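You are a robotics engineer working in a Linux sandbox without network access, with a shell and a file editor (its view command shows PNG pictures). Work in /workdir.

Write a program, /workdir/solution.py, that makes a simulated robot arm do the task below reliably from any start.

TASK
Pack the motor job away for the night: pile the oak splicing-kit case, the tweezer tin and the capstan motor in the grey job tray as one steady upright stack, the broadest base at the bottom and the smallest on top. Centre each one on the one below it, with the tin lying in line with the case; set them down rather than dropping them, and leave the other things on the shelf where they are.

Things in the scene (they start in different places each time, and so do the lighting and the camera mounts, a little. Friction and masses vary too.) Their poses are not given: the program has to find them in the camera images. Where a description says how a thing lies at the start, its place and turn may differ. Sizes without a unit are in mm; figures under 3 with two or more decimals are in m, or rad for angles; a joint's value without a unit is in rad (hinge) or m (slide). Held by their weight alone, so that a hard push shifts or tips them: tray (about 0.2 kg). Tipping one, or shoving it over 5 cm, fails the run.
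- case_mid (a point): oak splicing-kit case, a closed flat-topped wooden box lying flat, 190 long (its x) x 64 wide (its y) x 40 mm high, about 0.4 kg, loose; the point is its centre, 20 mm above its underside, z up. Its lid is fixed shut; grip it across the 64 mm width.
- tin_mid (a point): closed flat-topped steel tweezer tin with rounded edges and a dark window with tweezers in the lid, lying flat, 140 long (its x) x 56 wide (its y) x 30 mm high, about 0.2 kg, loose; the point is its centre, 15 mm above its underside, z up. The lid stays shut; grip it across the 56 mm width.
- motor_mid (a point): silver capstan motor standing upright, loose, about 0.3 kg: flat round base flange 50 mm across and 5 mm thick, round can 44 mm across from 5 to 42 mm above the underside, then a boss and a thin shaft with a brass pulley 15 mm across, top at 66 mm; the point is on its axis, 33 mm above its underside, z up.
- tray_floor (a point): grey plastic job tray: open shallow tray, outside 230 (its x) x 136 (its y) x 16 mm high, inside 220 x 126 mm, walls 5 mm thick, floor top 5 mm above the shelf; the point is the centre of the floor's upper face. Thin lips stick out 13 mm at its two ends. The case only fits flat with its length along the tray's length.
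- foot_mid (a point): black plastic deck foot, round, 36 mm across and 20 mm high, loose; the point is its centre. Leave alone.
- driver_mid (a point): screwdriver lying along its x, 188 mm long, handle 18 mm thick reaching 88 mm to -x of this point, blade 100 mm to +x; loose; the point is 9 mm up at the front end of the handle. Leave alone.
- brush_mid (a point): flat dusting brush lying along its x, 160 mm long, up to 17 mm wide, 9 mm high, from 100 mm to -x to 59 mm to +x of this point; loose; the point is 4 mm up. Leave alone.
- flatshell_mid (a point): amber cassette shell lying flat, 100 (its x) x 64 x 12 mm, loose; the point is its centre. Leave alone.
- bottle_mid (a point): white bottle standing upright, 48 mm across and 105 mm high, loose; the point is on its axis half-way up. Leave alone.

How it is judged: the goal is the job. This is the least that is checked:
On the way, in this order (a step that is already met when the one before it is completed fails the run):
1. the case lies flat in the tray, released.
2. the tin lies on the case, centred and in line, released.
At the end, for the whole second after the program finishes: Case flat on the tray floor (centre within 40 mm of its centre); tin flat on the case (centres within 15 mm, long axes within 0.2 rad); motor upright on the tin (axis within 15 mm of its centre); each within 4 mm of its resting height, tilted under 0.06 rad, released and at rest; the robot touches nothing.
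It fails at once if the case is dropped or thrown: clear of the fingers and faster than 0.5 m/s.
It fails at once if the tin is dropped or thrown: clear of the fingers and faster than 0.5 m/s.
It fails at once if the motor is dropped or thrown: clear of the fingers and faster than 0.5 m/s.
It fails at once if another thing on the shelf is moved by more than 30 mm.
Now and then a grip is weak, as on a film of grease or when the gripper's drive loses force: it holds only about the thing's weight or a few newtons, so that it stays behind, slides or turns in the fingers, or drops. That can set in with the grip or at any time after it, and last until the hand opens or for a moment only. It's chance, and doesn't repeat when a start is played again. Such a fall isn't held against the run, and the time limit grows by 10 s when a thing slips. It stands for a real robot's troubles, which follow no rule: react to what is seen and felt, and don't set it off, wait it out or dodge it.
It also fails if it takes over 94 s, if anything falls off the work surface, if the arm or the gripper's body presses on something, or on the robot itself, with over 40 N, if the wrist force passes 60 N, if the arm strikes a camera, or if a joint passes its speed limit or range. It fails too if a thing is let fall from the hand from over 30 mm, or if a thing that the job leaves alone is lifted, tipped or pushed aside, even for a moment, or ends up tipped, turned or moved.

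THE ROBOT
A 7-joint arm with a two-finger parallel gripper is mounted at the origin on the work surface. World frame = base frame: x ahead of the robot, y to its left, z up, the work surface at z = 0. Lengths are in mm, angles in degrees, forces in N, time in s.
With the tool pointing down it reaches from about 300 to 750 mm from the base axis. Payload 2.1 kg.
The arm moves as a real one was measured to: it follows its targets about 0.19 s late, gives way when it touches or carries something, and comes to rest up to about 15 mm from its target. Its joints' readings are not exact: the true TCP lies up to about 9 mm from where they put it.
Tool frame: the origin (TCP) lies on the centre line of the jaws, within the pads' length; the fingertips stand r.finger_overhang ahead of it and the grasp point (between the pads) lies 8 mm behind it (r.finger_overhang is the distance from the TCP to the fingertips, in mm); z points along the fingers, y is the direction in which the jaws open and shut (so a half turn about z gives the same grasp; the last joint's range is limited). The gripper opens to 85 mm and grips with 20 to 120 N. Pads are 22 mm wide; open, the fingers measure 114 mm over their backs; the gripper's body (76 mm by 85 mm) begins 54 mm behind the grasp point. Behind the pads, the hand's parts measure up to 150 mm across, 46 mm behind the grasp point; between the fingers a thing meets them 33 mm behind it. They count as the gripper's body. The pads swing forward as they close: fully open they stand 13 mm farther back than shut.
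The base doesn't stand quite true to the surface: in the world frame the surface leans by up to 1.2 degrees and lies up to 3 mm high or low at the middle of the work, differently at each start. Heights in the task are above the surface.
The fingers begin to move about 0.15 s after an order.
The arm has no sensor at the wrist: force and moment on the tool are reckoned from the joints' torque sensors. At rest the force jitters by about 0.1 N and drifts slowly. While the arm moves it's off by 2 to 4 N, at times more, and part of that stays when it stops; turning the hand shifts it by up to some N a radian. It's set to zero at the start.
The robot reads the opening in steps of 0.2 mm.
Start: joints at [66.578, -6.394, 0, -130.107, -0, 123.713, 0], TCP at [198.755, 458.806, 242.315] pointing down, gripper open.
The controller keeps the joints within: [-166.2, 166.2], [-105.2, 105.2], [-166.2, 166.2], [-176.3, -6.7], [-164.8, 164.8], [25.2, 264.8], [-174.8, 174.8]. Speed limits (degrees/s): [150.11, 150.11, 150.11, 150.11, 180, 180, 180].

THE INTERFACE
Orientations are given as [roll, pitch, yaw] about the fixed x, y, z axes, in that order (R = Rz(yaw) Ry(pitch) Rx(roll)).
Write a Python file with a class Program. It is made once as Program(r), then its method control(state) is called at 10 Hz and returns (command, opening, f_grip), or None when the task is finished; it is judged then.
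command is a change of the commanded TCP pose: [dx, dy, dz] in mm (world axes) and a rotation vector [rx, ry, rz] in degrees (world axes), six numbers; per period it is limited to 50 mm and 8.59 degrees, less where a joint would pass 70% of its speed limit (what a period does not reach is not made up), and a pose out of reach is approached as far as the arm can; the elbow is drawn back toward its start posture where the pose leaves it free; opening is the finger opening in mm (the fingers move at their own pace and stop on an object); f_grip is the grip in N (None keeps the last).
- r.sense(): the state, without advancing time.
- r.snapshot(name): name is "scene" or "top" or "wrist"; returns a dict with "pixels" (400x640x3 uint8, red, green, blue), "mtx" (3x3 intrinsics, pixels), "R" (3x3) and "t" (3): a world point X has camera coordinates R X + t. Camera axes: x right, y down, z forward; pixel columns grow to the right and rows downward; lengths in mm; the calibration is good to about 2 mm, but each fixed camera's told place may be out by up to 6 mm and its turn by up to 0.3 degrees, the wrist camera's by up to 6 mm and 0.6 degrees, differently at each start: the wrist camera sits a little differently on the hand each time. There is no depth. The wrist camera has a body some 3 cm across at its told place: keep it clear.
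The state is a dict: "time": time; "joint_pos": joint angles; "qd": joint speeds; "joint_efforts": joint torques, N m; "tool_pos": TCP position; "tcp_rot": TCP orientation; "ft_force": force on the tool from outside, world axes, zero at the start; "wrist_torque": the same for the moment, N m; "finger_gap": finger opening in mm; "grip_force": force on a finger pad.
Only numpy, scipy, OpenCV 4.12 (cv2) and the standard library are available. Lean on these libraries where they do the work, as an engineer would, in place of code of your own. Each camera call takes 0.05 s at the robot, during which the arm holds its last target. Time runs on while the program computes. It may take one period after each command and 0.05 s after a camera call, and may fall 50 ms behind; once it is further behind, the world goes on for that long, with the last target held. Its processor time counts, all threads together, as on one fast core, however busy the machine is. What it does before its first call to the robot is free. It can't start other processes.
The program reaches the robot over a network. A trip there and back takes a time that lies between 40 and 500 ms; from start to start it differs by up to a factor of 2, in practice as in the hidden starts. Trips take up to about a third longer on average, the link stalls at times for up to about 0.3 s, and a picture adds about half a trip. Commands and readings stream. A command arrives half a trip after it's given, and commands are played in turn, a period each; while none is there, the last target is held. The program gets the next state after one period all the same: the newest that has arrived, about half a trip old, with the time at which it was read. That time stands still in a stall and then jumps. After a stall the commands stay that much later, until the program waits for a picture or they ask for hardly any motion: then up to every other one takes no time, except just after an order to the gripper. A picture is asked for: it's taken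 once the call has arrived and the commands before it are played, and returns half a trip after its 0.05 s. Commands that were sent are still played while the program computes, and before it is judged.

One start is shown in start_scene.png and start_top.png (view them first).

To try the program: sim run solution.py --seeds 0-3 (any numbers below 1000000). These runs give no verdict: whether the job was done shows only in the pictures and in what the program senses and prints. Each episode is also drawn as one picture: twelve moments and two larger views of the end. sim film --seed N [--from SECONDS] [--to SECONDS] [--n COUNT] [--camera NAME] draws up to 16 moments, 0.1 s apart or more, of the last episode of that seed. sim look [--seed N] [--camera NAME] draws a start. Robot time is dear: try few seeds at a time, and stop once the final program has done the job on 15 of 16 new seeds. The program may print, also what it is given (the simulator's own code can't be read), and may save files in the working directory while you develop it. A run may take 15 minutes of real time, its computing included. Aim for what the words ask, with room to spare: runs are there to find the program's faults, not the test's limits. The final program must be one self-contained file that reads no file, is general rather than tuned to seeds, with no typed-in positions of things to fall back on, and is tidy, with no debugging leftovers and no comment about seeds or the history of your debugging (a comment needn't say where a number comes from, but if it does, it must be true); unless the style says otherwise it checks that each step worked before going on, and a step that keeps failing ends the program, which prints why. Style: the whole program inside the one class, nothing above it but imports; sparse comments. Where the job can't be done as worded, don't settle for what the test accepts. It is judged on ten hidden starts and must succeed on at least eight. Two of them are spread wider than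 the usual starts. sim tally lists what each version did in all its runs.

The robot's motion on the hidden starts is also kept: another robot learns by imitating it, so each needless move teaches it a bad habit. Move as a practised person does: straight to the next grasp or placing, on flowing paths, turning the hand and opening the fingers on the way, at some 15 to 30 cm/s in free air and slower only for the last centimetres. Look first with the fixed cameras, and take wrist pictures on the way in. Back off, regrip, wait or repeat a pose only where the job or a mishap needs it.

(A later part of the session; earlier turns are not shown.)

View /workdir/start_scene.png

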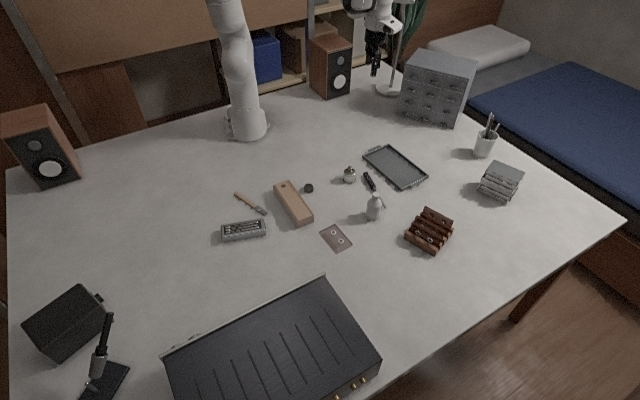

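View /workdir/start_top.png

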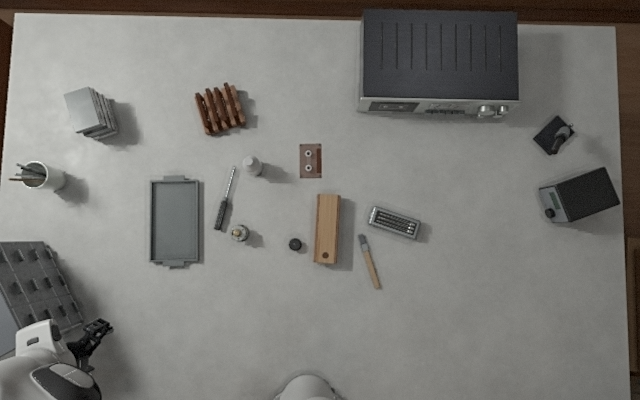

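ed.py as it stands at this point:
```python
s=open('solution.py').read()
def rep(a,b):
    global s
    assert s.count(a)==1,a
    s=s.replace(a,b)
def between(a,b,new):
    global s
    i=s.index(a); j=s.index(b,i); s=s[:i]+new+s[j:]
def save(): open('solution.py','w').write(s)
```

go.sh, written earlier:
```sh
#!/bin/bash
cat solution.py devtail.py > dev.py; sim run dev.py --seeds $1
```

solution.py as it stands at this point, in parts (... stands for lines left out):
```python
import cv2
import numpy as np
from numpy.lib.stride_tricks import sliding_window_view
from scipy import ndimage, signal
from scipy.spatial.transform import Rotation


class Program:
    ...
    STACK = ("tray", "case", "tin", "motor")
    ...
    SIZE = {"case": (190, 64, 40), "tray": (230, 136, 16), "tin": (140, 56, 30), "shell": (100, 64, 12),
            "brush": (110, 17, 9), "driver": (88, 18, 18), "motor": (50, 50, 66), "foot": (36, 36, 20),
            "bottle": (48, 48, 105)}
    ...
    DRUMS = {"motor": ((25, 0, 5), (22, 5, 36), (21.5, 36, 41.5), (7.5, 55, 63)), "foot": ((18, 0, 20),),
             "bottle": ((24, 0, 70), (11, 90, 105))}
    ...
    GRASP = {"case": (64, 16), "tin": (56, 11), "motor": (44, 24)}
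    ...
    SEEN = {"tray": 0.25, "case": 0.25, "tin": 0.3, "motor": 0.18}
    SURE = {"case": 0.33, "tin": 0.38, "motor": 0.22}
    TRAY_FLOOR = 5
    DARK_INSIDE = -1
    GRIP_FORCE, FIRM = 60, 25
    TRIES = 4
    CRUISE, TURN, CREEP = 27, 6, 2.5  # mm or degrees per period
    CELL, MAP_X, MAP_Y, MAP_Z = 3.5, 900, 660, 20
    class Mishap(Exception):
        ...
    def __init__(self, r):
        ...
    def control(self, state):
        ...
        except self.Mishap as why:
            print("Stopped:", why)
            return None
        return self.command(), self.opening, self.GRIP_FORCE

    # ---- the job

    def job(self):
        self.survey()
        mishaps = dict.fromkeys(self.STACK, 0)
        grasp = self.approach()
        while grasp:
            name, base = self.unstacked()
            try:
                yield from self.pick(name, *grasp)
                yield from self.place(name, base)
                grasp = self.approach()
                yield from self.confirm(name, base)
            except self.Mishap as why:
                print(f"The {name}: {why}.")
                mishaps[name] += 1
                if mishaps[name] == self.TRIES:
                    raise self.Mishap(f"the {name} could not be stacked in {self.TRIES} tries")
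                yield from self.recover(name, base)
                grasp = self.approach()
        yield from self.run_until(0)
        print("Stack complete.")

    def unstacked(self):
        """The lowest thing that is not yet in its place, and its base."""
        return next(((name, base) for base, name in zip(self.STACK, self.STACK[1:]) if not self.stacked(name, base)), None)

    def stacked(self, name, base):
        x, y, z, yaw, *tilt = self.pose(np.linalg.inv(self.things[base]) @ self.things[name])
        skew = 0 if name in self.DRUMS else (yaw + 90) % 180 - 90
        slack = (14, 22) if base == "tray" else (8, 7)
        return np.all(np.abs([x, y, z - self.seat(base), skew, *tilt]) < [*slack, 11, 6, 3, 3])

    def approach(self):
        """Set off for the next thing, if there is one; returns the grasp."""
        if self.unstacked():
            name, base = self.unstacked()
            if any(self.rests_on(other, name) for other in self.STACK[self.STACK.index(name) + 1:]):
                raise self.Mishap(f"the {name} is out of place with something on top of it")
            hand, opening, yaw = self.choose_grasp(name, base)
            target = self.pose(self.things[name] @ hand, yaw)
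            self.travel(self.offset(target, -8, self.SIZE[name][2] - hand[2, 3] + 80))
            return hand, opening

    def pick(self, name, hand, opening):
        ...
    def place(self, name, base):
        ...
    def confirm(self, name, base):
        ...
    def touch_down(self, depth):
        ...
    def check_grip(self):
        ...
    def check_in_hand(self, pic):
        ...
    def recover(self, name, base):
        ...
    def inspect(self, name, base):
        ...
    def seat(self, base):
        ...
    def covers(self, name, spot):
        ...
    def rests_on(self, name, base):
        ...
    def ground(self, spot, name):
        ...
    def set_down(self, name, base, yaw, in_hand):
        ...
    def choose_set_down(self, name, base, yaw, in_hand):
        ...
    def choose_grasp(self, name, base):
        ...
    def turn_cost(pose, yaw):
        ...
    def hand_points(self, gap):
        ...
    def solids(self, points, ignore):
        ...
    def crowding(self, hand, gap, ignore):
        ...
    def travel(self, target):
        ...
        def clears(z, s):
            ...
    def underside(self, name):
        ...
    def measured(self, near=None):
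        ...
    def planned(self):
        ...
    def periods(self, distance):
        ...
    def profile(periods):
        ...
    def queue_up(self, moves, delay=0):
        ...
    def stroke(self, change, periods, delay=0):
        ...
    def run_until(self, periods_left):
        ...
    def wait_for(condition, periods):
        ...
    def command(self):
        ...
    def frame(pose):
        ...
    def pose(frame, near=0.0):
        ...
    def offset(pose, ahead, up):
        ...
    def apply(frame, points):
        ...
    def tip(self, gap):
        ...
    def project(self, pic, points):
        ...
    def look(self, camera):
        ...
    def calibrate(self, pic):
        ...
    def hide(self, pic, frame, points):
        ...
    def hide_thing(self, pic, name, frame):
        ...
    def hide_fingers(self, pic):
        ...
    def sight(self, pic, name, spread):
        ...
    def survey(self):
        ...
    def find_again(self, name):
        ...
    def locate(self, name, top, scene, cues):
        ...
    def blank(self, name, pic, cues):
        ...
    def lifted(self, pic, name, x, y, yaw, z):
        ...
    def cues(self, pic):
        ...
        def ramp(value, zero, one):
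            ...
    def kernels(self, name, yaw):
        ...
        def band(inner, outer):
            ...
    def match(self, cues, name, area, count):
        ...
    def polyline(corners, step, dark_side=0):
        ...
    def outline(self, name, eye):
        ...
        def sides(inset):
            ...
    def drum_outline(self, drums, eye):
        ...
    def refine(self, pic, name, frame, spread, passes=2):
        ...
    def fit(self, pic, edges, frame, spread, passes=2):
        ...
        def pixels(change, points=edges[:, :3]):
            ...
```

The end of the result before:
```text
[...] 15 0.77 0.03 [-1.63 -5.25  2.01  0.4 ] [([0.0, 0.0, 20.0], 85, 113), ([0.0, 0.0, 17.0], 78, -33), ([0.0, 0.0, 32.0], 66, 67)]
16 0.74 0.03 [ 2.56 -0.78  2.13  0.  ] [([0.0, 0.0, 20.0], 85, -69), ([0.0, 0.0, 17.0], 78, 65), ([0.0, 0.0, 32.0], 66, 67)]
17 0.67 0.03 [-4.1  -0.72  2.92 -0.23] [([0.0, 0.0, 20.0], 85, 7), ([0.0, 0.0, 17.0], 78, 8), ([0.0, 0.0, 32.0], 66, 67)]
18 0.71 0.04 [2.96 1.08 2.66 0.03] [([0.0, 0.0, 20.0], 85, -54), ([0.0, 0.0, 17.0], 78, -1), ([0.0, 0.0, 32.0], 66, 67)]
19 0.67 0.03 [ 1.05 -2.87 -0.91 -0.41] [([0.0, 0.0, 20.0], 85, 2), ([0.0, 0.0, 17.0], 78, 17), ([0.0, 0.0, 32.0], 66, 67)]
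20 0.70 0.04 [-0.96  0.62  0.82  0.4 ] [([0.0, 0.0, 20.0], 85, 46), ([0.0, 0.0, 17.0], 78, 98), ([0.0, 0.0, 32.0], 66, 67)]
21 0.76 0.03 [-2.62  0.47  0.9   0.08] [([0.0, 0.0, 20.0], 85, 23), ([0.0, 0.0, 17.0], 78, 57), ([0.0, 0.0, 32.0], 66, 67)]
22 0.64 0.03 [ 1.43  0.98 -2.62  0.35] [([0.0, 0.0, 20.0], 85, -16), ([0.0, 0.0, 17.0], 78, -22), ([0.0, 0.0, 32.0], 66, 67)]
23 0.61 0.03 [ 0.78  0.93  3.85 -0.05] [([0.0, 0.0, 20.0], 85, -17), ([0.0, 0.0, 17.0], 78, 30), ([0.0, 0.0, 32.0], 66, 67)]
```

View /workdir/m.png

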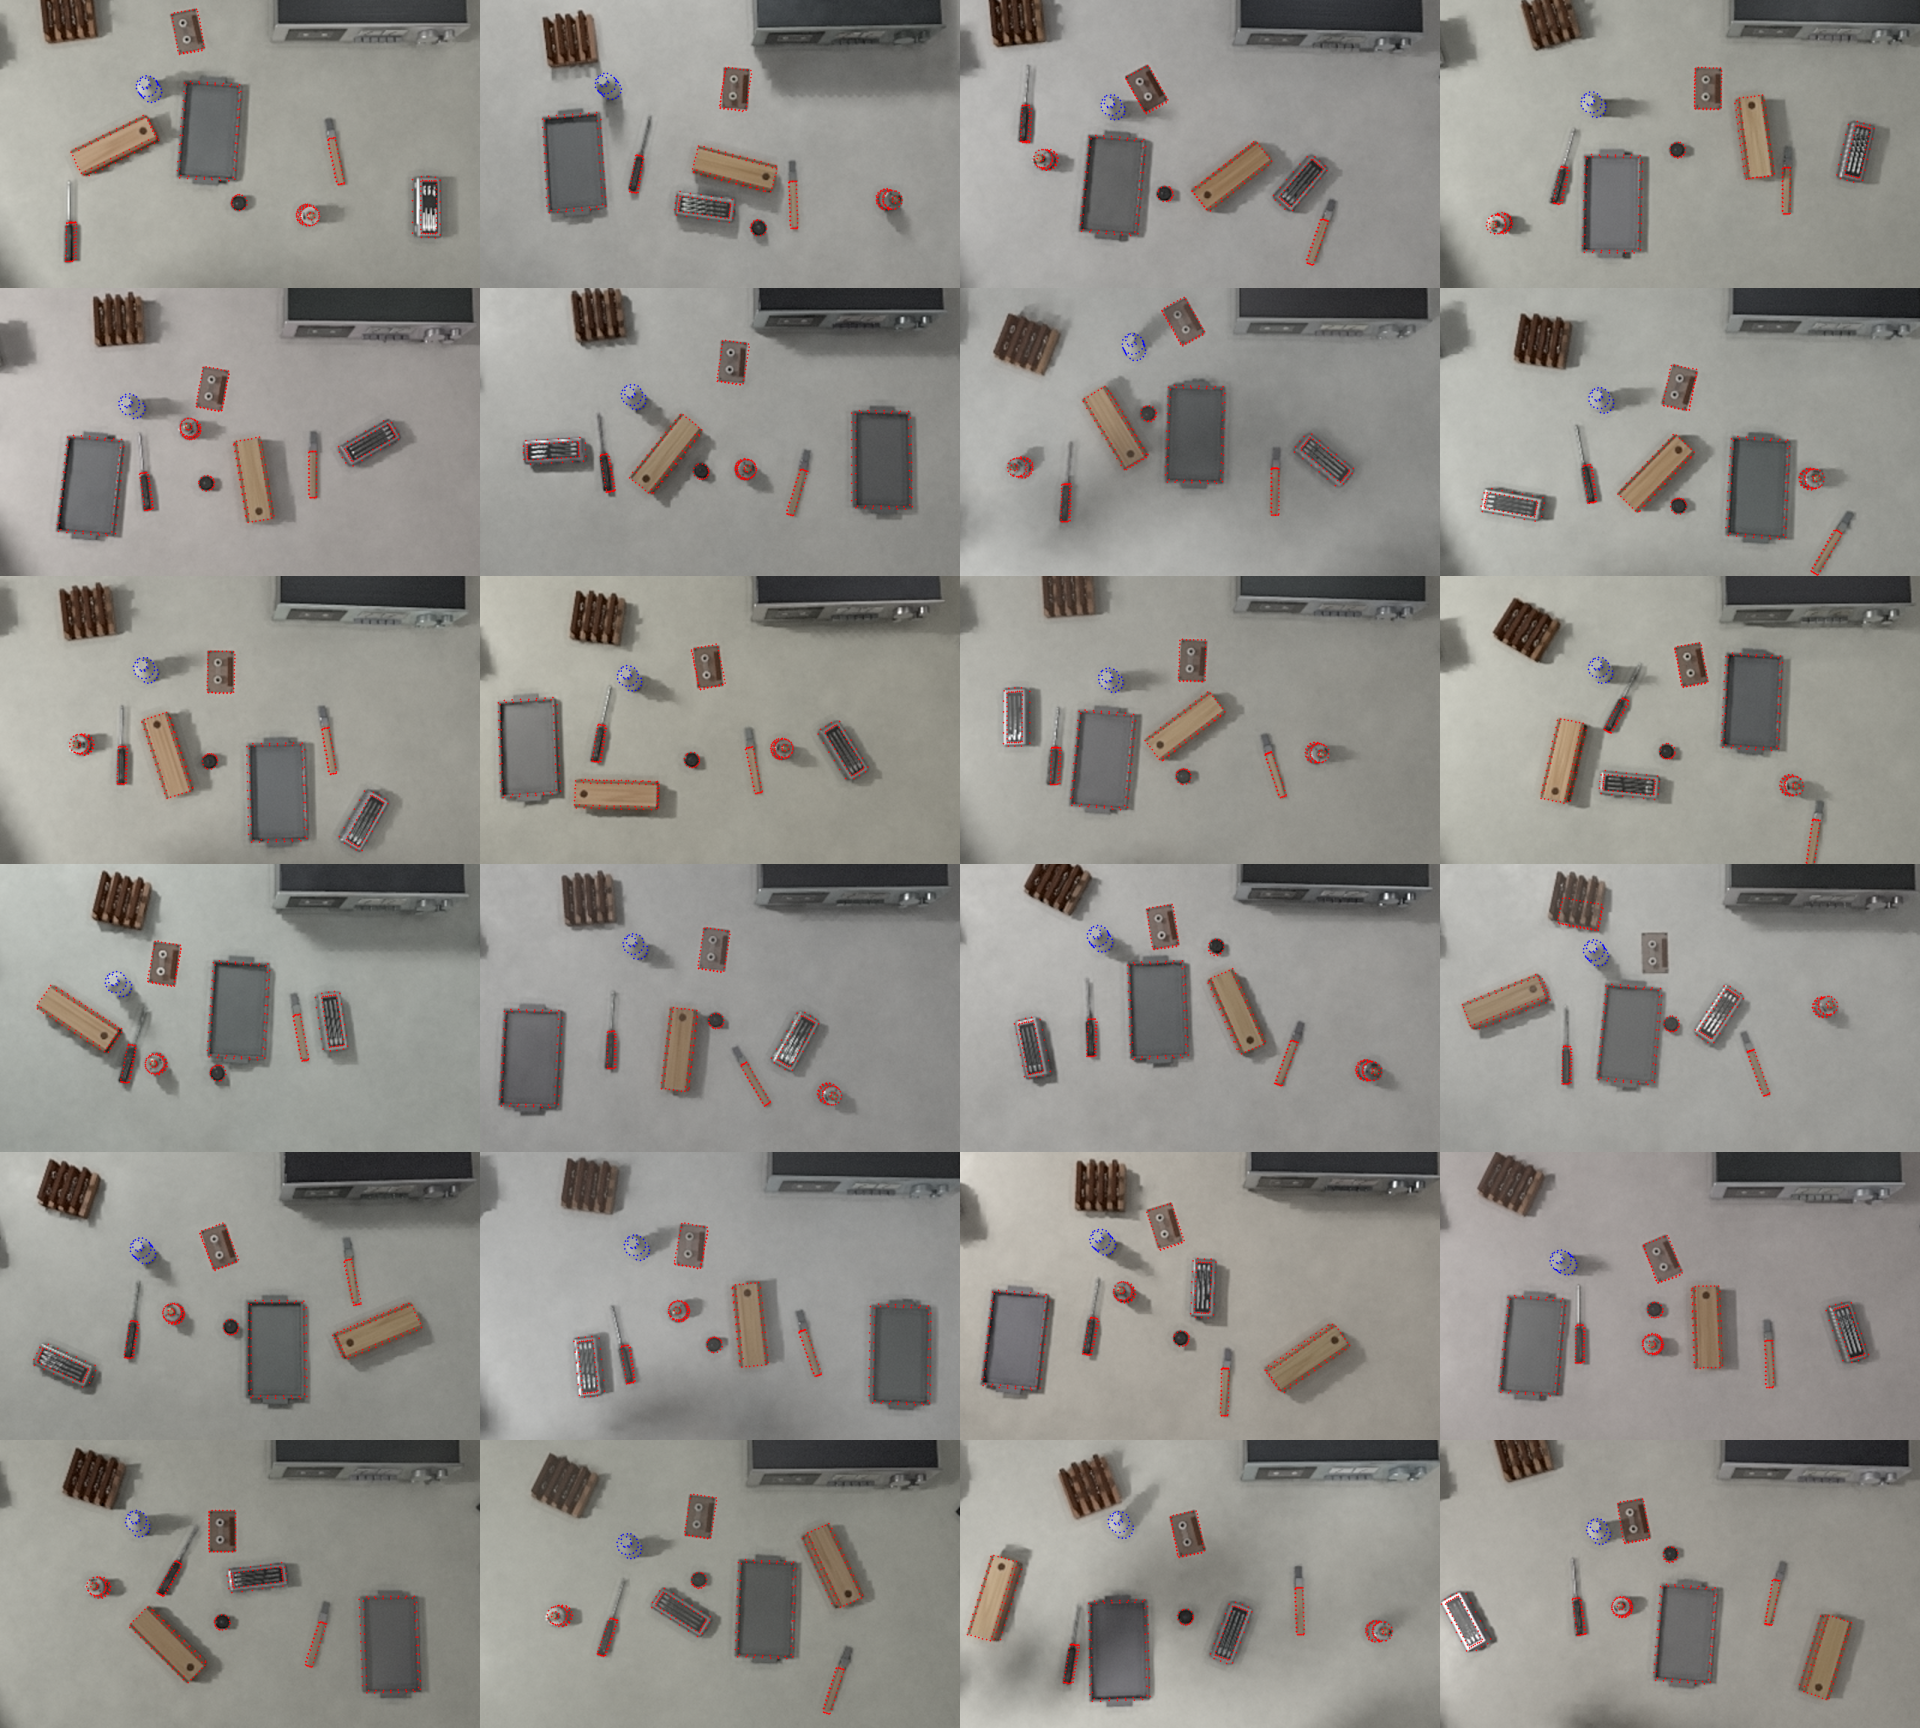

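```bash
cd /workdir; python3 - <<'E'
from ed import *
between('    def job(self)','    def stacked(self','''    def job(self):
        self.survey()
        mishaps = dict.fromkeys(self.STACK, 0)
        todo = self.unstacked()
        grasp = self.approach(todo)
        while todo:
            name, base = todo[0]
            try:
                yield from self.pick(name, *grasp)
                yield from self.place(name, base)
                todo = todo[1:]
                grasp = self.approach(todo)
                yield from self.confirm(name, base)
            except self.Mishap as why:
                print(f"The {name}: {why}.")
                mishaps[name] += 1
                if mishaps[name] == self.TRIES:
                    raise self.Mishap(f"the {name} could not be stacked in {self.TRIES} tries")
                yield from self.recover(name, base)
                todo = self.unstacked()
                grasp = self.approach(todo)
        yield from self.run_until(0)
        print("Stack complete.")

    def unstacked(self):
        """Each thing and its base, from the lowest that is not in its place."""
        return list(dropwhile(lambda pair: self.stacked(*pair), zip(self.STACK[1:], self.STACK)))

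''')
rep('''    def approach(self):''','''    def approach(self, todo):''')
rep('''        if self.unstacked():
            name, base = self.unstacked()
''','''        if todo:
            name, base = todo[0]
''')
rep('import cv2\n','from itertools import dropwhile\n\nimport cv2\n')
save()
E
./go.sh 5,7,12,18 || ./go.sh 5-8
```

```text
seed 5: ran (31.72 s, 0.57 s of it while the program computed)
  peaks (forces smoothed over 0.04 s; joint_speed as a share of its limit): {'wrist_N': 12.34, 'joint_speed': 0.29}
  printed:
    3.2 see case q0.47 [516.7  75.9  -1.8 -38.8] d [ 8.  -1.7 -1.8  0.8  0.   0. ]
    7.6 inhand q0.50 0.50 [ -1.5  -0.  -19.9   0.    0.    0. ] [ -1.5   0.  -17.3   0.2  -0.2   0. ]
    7.6 see tray q0.50 [ 491.2 -435.6    1.5   -1.6] d [ 0.4 -9.6  1.5  0.6  0.   0. ]
    10.9 see case q0.48 [ 490.2 -437.3   -6.    -1.6] d [-2.  -1.6 -3.2  0.   0.   0. ]
       STACKED case [-1.  -1.8  1.8  0. ]
    14.2 see tin q0.49 [527.8 342.3   2.2  93.4] d [-4.1 -4.6  2.2  0.9  0.   0. ]
    19.4 inhand q0.48 0.48 [  0.3   0.  -17.8   0.   -0.3   0. ] [  0.9   0.5 -17.   -0.1   0.2   0. ]
    22.1 see tin q0.46 [ 491.7 -437.4   32.8   -1.8] d [ 1.4 -1.  -3.2 -0.2  0.   0. ]
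       STACKED tin [ 1.6 -0.1 38.8 -0.3]
    23.7 see motor q0.32 [ 476.5 -111.1   -5.    -1.3] d [ 3.4 -7.2 -5.   0.2  0.   0. ]
    27.6 inhand q0.32 0.32 [ -0.1   0.  -31.9   0.    0.    0. ] [ -0.2   0.3 -30.5  -0.1  -0.3  -0. ]
    30.3 see motor q0.29 [ 495.1 -441.5   63.3   -1.7] d [ 1.6 -1.2 -2.4 -0.2  0.   0. ]
       STACKED motor [ 3.5 -3.9 30.6  0.1]
    Stack complete.
    data/run006.pkl
seed 7: ran (32.66 s, 0.71 s of it while the program computed)
  peaks (forces smoothed over 0.04 s; joint_speed as a share of its limit): {'wrist_N': 13.38, 'joint_speed': 0.42}
  printed:
    3.3 see case q0.55 [476.8  26.3  -1.4 -42. ] d [ 4.9 -1.5 -1.4  0.2  0.   0. ]
       weak 5.5 42.336772084236145 63.342
       weak 5.6 36.94078981876373 63.342
       weak 5.7 25.297481417655945 63.342
       weak 5.8 0.0 58.788
    The case: it slipped out of the fingers.
    7.6 inspect True 0.50 0.52 [473.9  15.6   0.  -40.6   0.    0. ]
    8.3 see case q0.52 [473.4  15.8   0.2 -40.6] d [-0.5 -0.2  0.2  0.   0.   0. ]
    11.5 inhand q0.54 0.54 [  0.2  -0.  -21.2   0.    0.    0. ] [  0.2  -0.1 -20.6   0.2  -1.1   0. ]
    11.5 see tray q0.53 [ 447.9 -210.5    0.8   -2.3] d [-0.2 -4.   0.8  0.3  0.   0. ]
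    14.7 see case q0.46 [ 448.5 -212.3   -0.1   -2.1] d [-1.3 -1.9 -2.   0.1  0.   0. ]
       STACKED case [ 0.7 -1.8  3.   0.1]
    17.2 see tin q0.53 [397.2 364.2   4.5  82.2] d [-0.7 -6.   4.5  0.8  0.   0. ]
    21.8 inhand q0.53 0.53 [ -0.7   0.  -17.1   0.   -0.1   0. ] [ -0.5   0.1 -16.5   0.5  -0.5  -0. ]
    24.6 see tin q0.49 [ 449.2 -213.6   41.3   -2.3] d [ 1.  -1.1 -0.3  0.1  0.   0. ]
       STACKED tin [ 0.8 -1.3 41.5 -0.1]
    25.4 see motor q0.34 [ 471.  -338.8   -6.6   -3.4] d [ 0.4 -9.3 -6.6 -1.2  0.   0. ]
    28.4 inhand q0.31 0.31 [ -2.    0.  -32.3   0.   -0.1   0. ] [ -2.8   0.4 -32.3  -0.1  -0.1   0. ]
    31.2 see motor q0.29 [ 450.8 -214.9   67.8   -2.6] d [ 1.9 -1.2 -2.1  0.7  0.   0. ]
       STACKED motor [ 1.6 -1.2 26.4 -0.3]
    Stack complete.
    data/run008.pkl
seed 12: ran (26.33 s, 0.56 s of it while the program computed)
  peaks (forces smoothed over 0.04 s; joint_speed as a share of its limit): {'wrist_N': 11.89, 'joint_speed': 0.28}
  printed:
    2.8 see case q0.52 [549.6 324.4  -4.1  57.3] d [ -3.6 -11.7  -4.1  -0.3   0.    0. ]
    6.9 inhand q0.55 0.55 [ -3.8   0.  -21.7   0.    0.4   0. ] [ -3.8   0.6 -20.3  -0.2   0.4  -0. ]
    6.9 see tray q0.42 [571.9 -52.2   2.4  -3.3] d [  6.9 -12.7   2.4  -0.    0.    0. ]
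    10.0 see case q0.43 [574.4 -52.5   2.6  -3.7] d [ 2.3 -2.4 -2.4  0.   0.   0. ]
       STACKED case [ 2.5 -0.1  2.6 -0.3]
    11.1 see tin q0.48 [ 541.5 -274.     0.7    7.4] d [ -0.2 -13.9   0.7  -0.2   0.    0. ]
    14.6 inhand q0.52 0.52 [ -3.1   0.  -18.9   0.    0.4   0. ] [ -2.2   0.7 -16.5  -0.2   0.3  -0. ]
    17.5 see tin q0.49 [573.8 -54.   45.5  -4.1] d [ 1.3 -1.5  0.7 -0.4  0.   0. ]
       STACKED tin [-0.5 -1.6 42.8 -0.5]
    18.8 see motor q0.28 [447.6 146.2  -4.9  -4.2] d [10.9 -8.  -4.9 -0.5  0.   0. ]
    22.1 inhand q0.32 0.32 [ -0.9  -0.  -34.    0.    0.    0. ] [ -1.6   0.3 -33.6  -0.1  -1.1  -0. ]
    24.9 see motor q0.30 [575.5 -55.6  73.7  -4.1] d [ 0.8 -1.  -0.1  0.1  0.   0. ]
       STACKED motor [ 1.8 -1.5 28.3  0.1]
    Stack complete.
    data/run005.pkl
seed 18: ran (30.71 s, 0.33 s of it while the program computed)
  peaks (forces smoothed over 0.04 s; joint_speed as a share of its limit): {'wrist_N': 11.66, 'joint_speed': 0.32}
  printed:
    4.0 see case q0.52 [ 408.5 -288.3   -4.3  -54.7] d [ 9.7 -8.9 -4.3 -0.3  0.   0. ]
    9.4 inhand q0.51 0.51 [ -3.8  -0.  -18.2   0.    0.    0. ] [ -3.8   0.1 -14.7   0.2  -1.3   0. ]
    9.4 see tray q0.29 [441.3 413.2   6.5  -3.4] d [ 5.7 -4.6  6.5 -0.   0.   0. ]
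    12.7 see case q0.42 [443.4 412.2   2.1  -3. ] d [ 0.1  0.1 -3.   0.6  0.   0. ]
       STACKED case [ 2.2 -0.8  2.   0.5]
    14.8 see tin q0.47 [573.  -42.1   0.4  -1.4] d [  3.7 -12.9   0.4  -0.1   0.    0. ]
    18.9 inhand q0.51 0.51 [ -2.    0.  -19.3   0.    0.2   0. ] [ -3.    0.  -16.3  -0.    0.8  -0. ]
    21.6 see tin q0.48 [446.3 411.6  46.8  -3. ] d [ 2.2 -1.   0.3 -0.2  0.   0. ]
       STACKED tin [ 2.9 -0.4 44.7 -0.1]
    23.0 see motor q0.29 [562.2 152.1   0.3  -3.8] d [ 6.6 -7.5  0.3 -0.8  0.   0. ]
    26.5 inhand q0.35 0.35 [ -1.4  -0.  -34.1   0.    0.1   0. ] [ -2.1   0.3 -32.7  -0.1  -1.2  -0. ]
    29.3 see motor q0.28 [448.6 413.7  75.4  -4.2] d [ 0.8  0.1  0.5 -0.5  0.   0. ]
       STACKED motor [ 2.2  2.2 28.5 -1.1]
    Stack complete.
    data/run007.pkl
seed 5 drawn, picture: /workdir/pics/film_34_5.png
seed 7 drawn, picture: /workdir/pics/film_34_7.png
seed 12 drawn, picture: /workdir/pics/film_34_12.png
seed 18 drawn, picture: /workdir/pics/film_34_18.png
4 run
```

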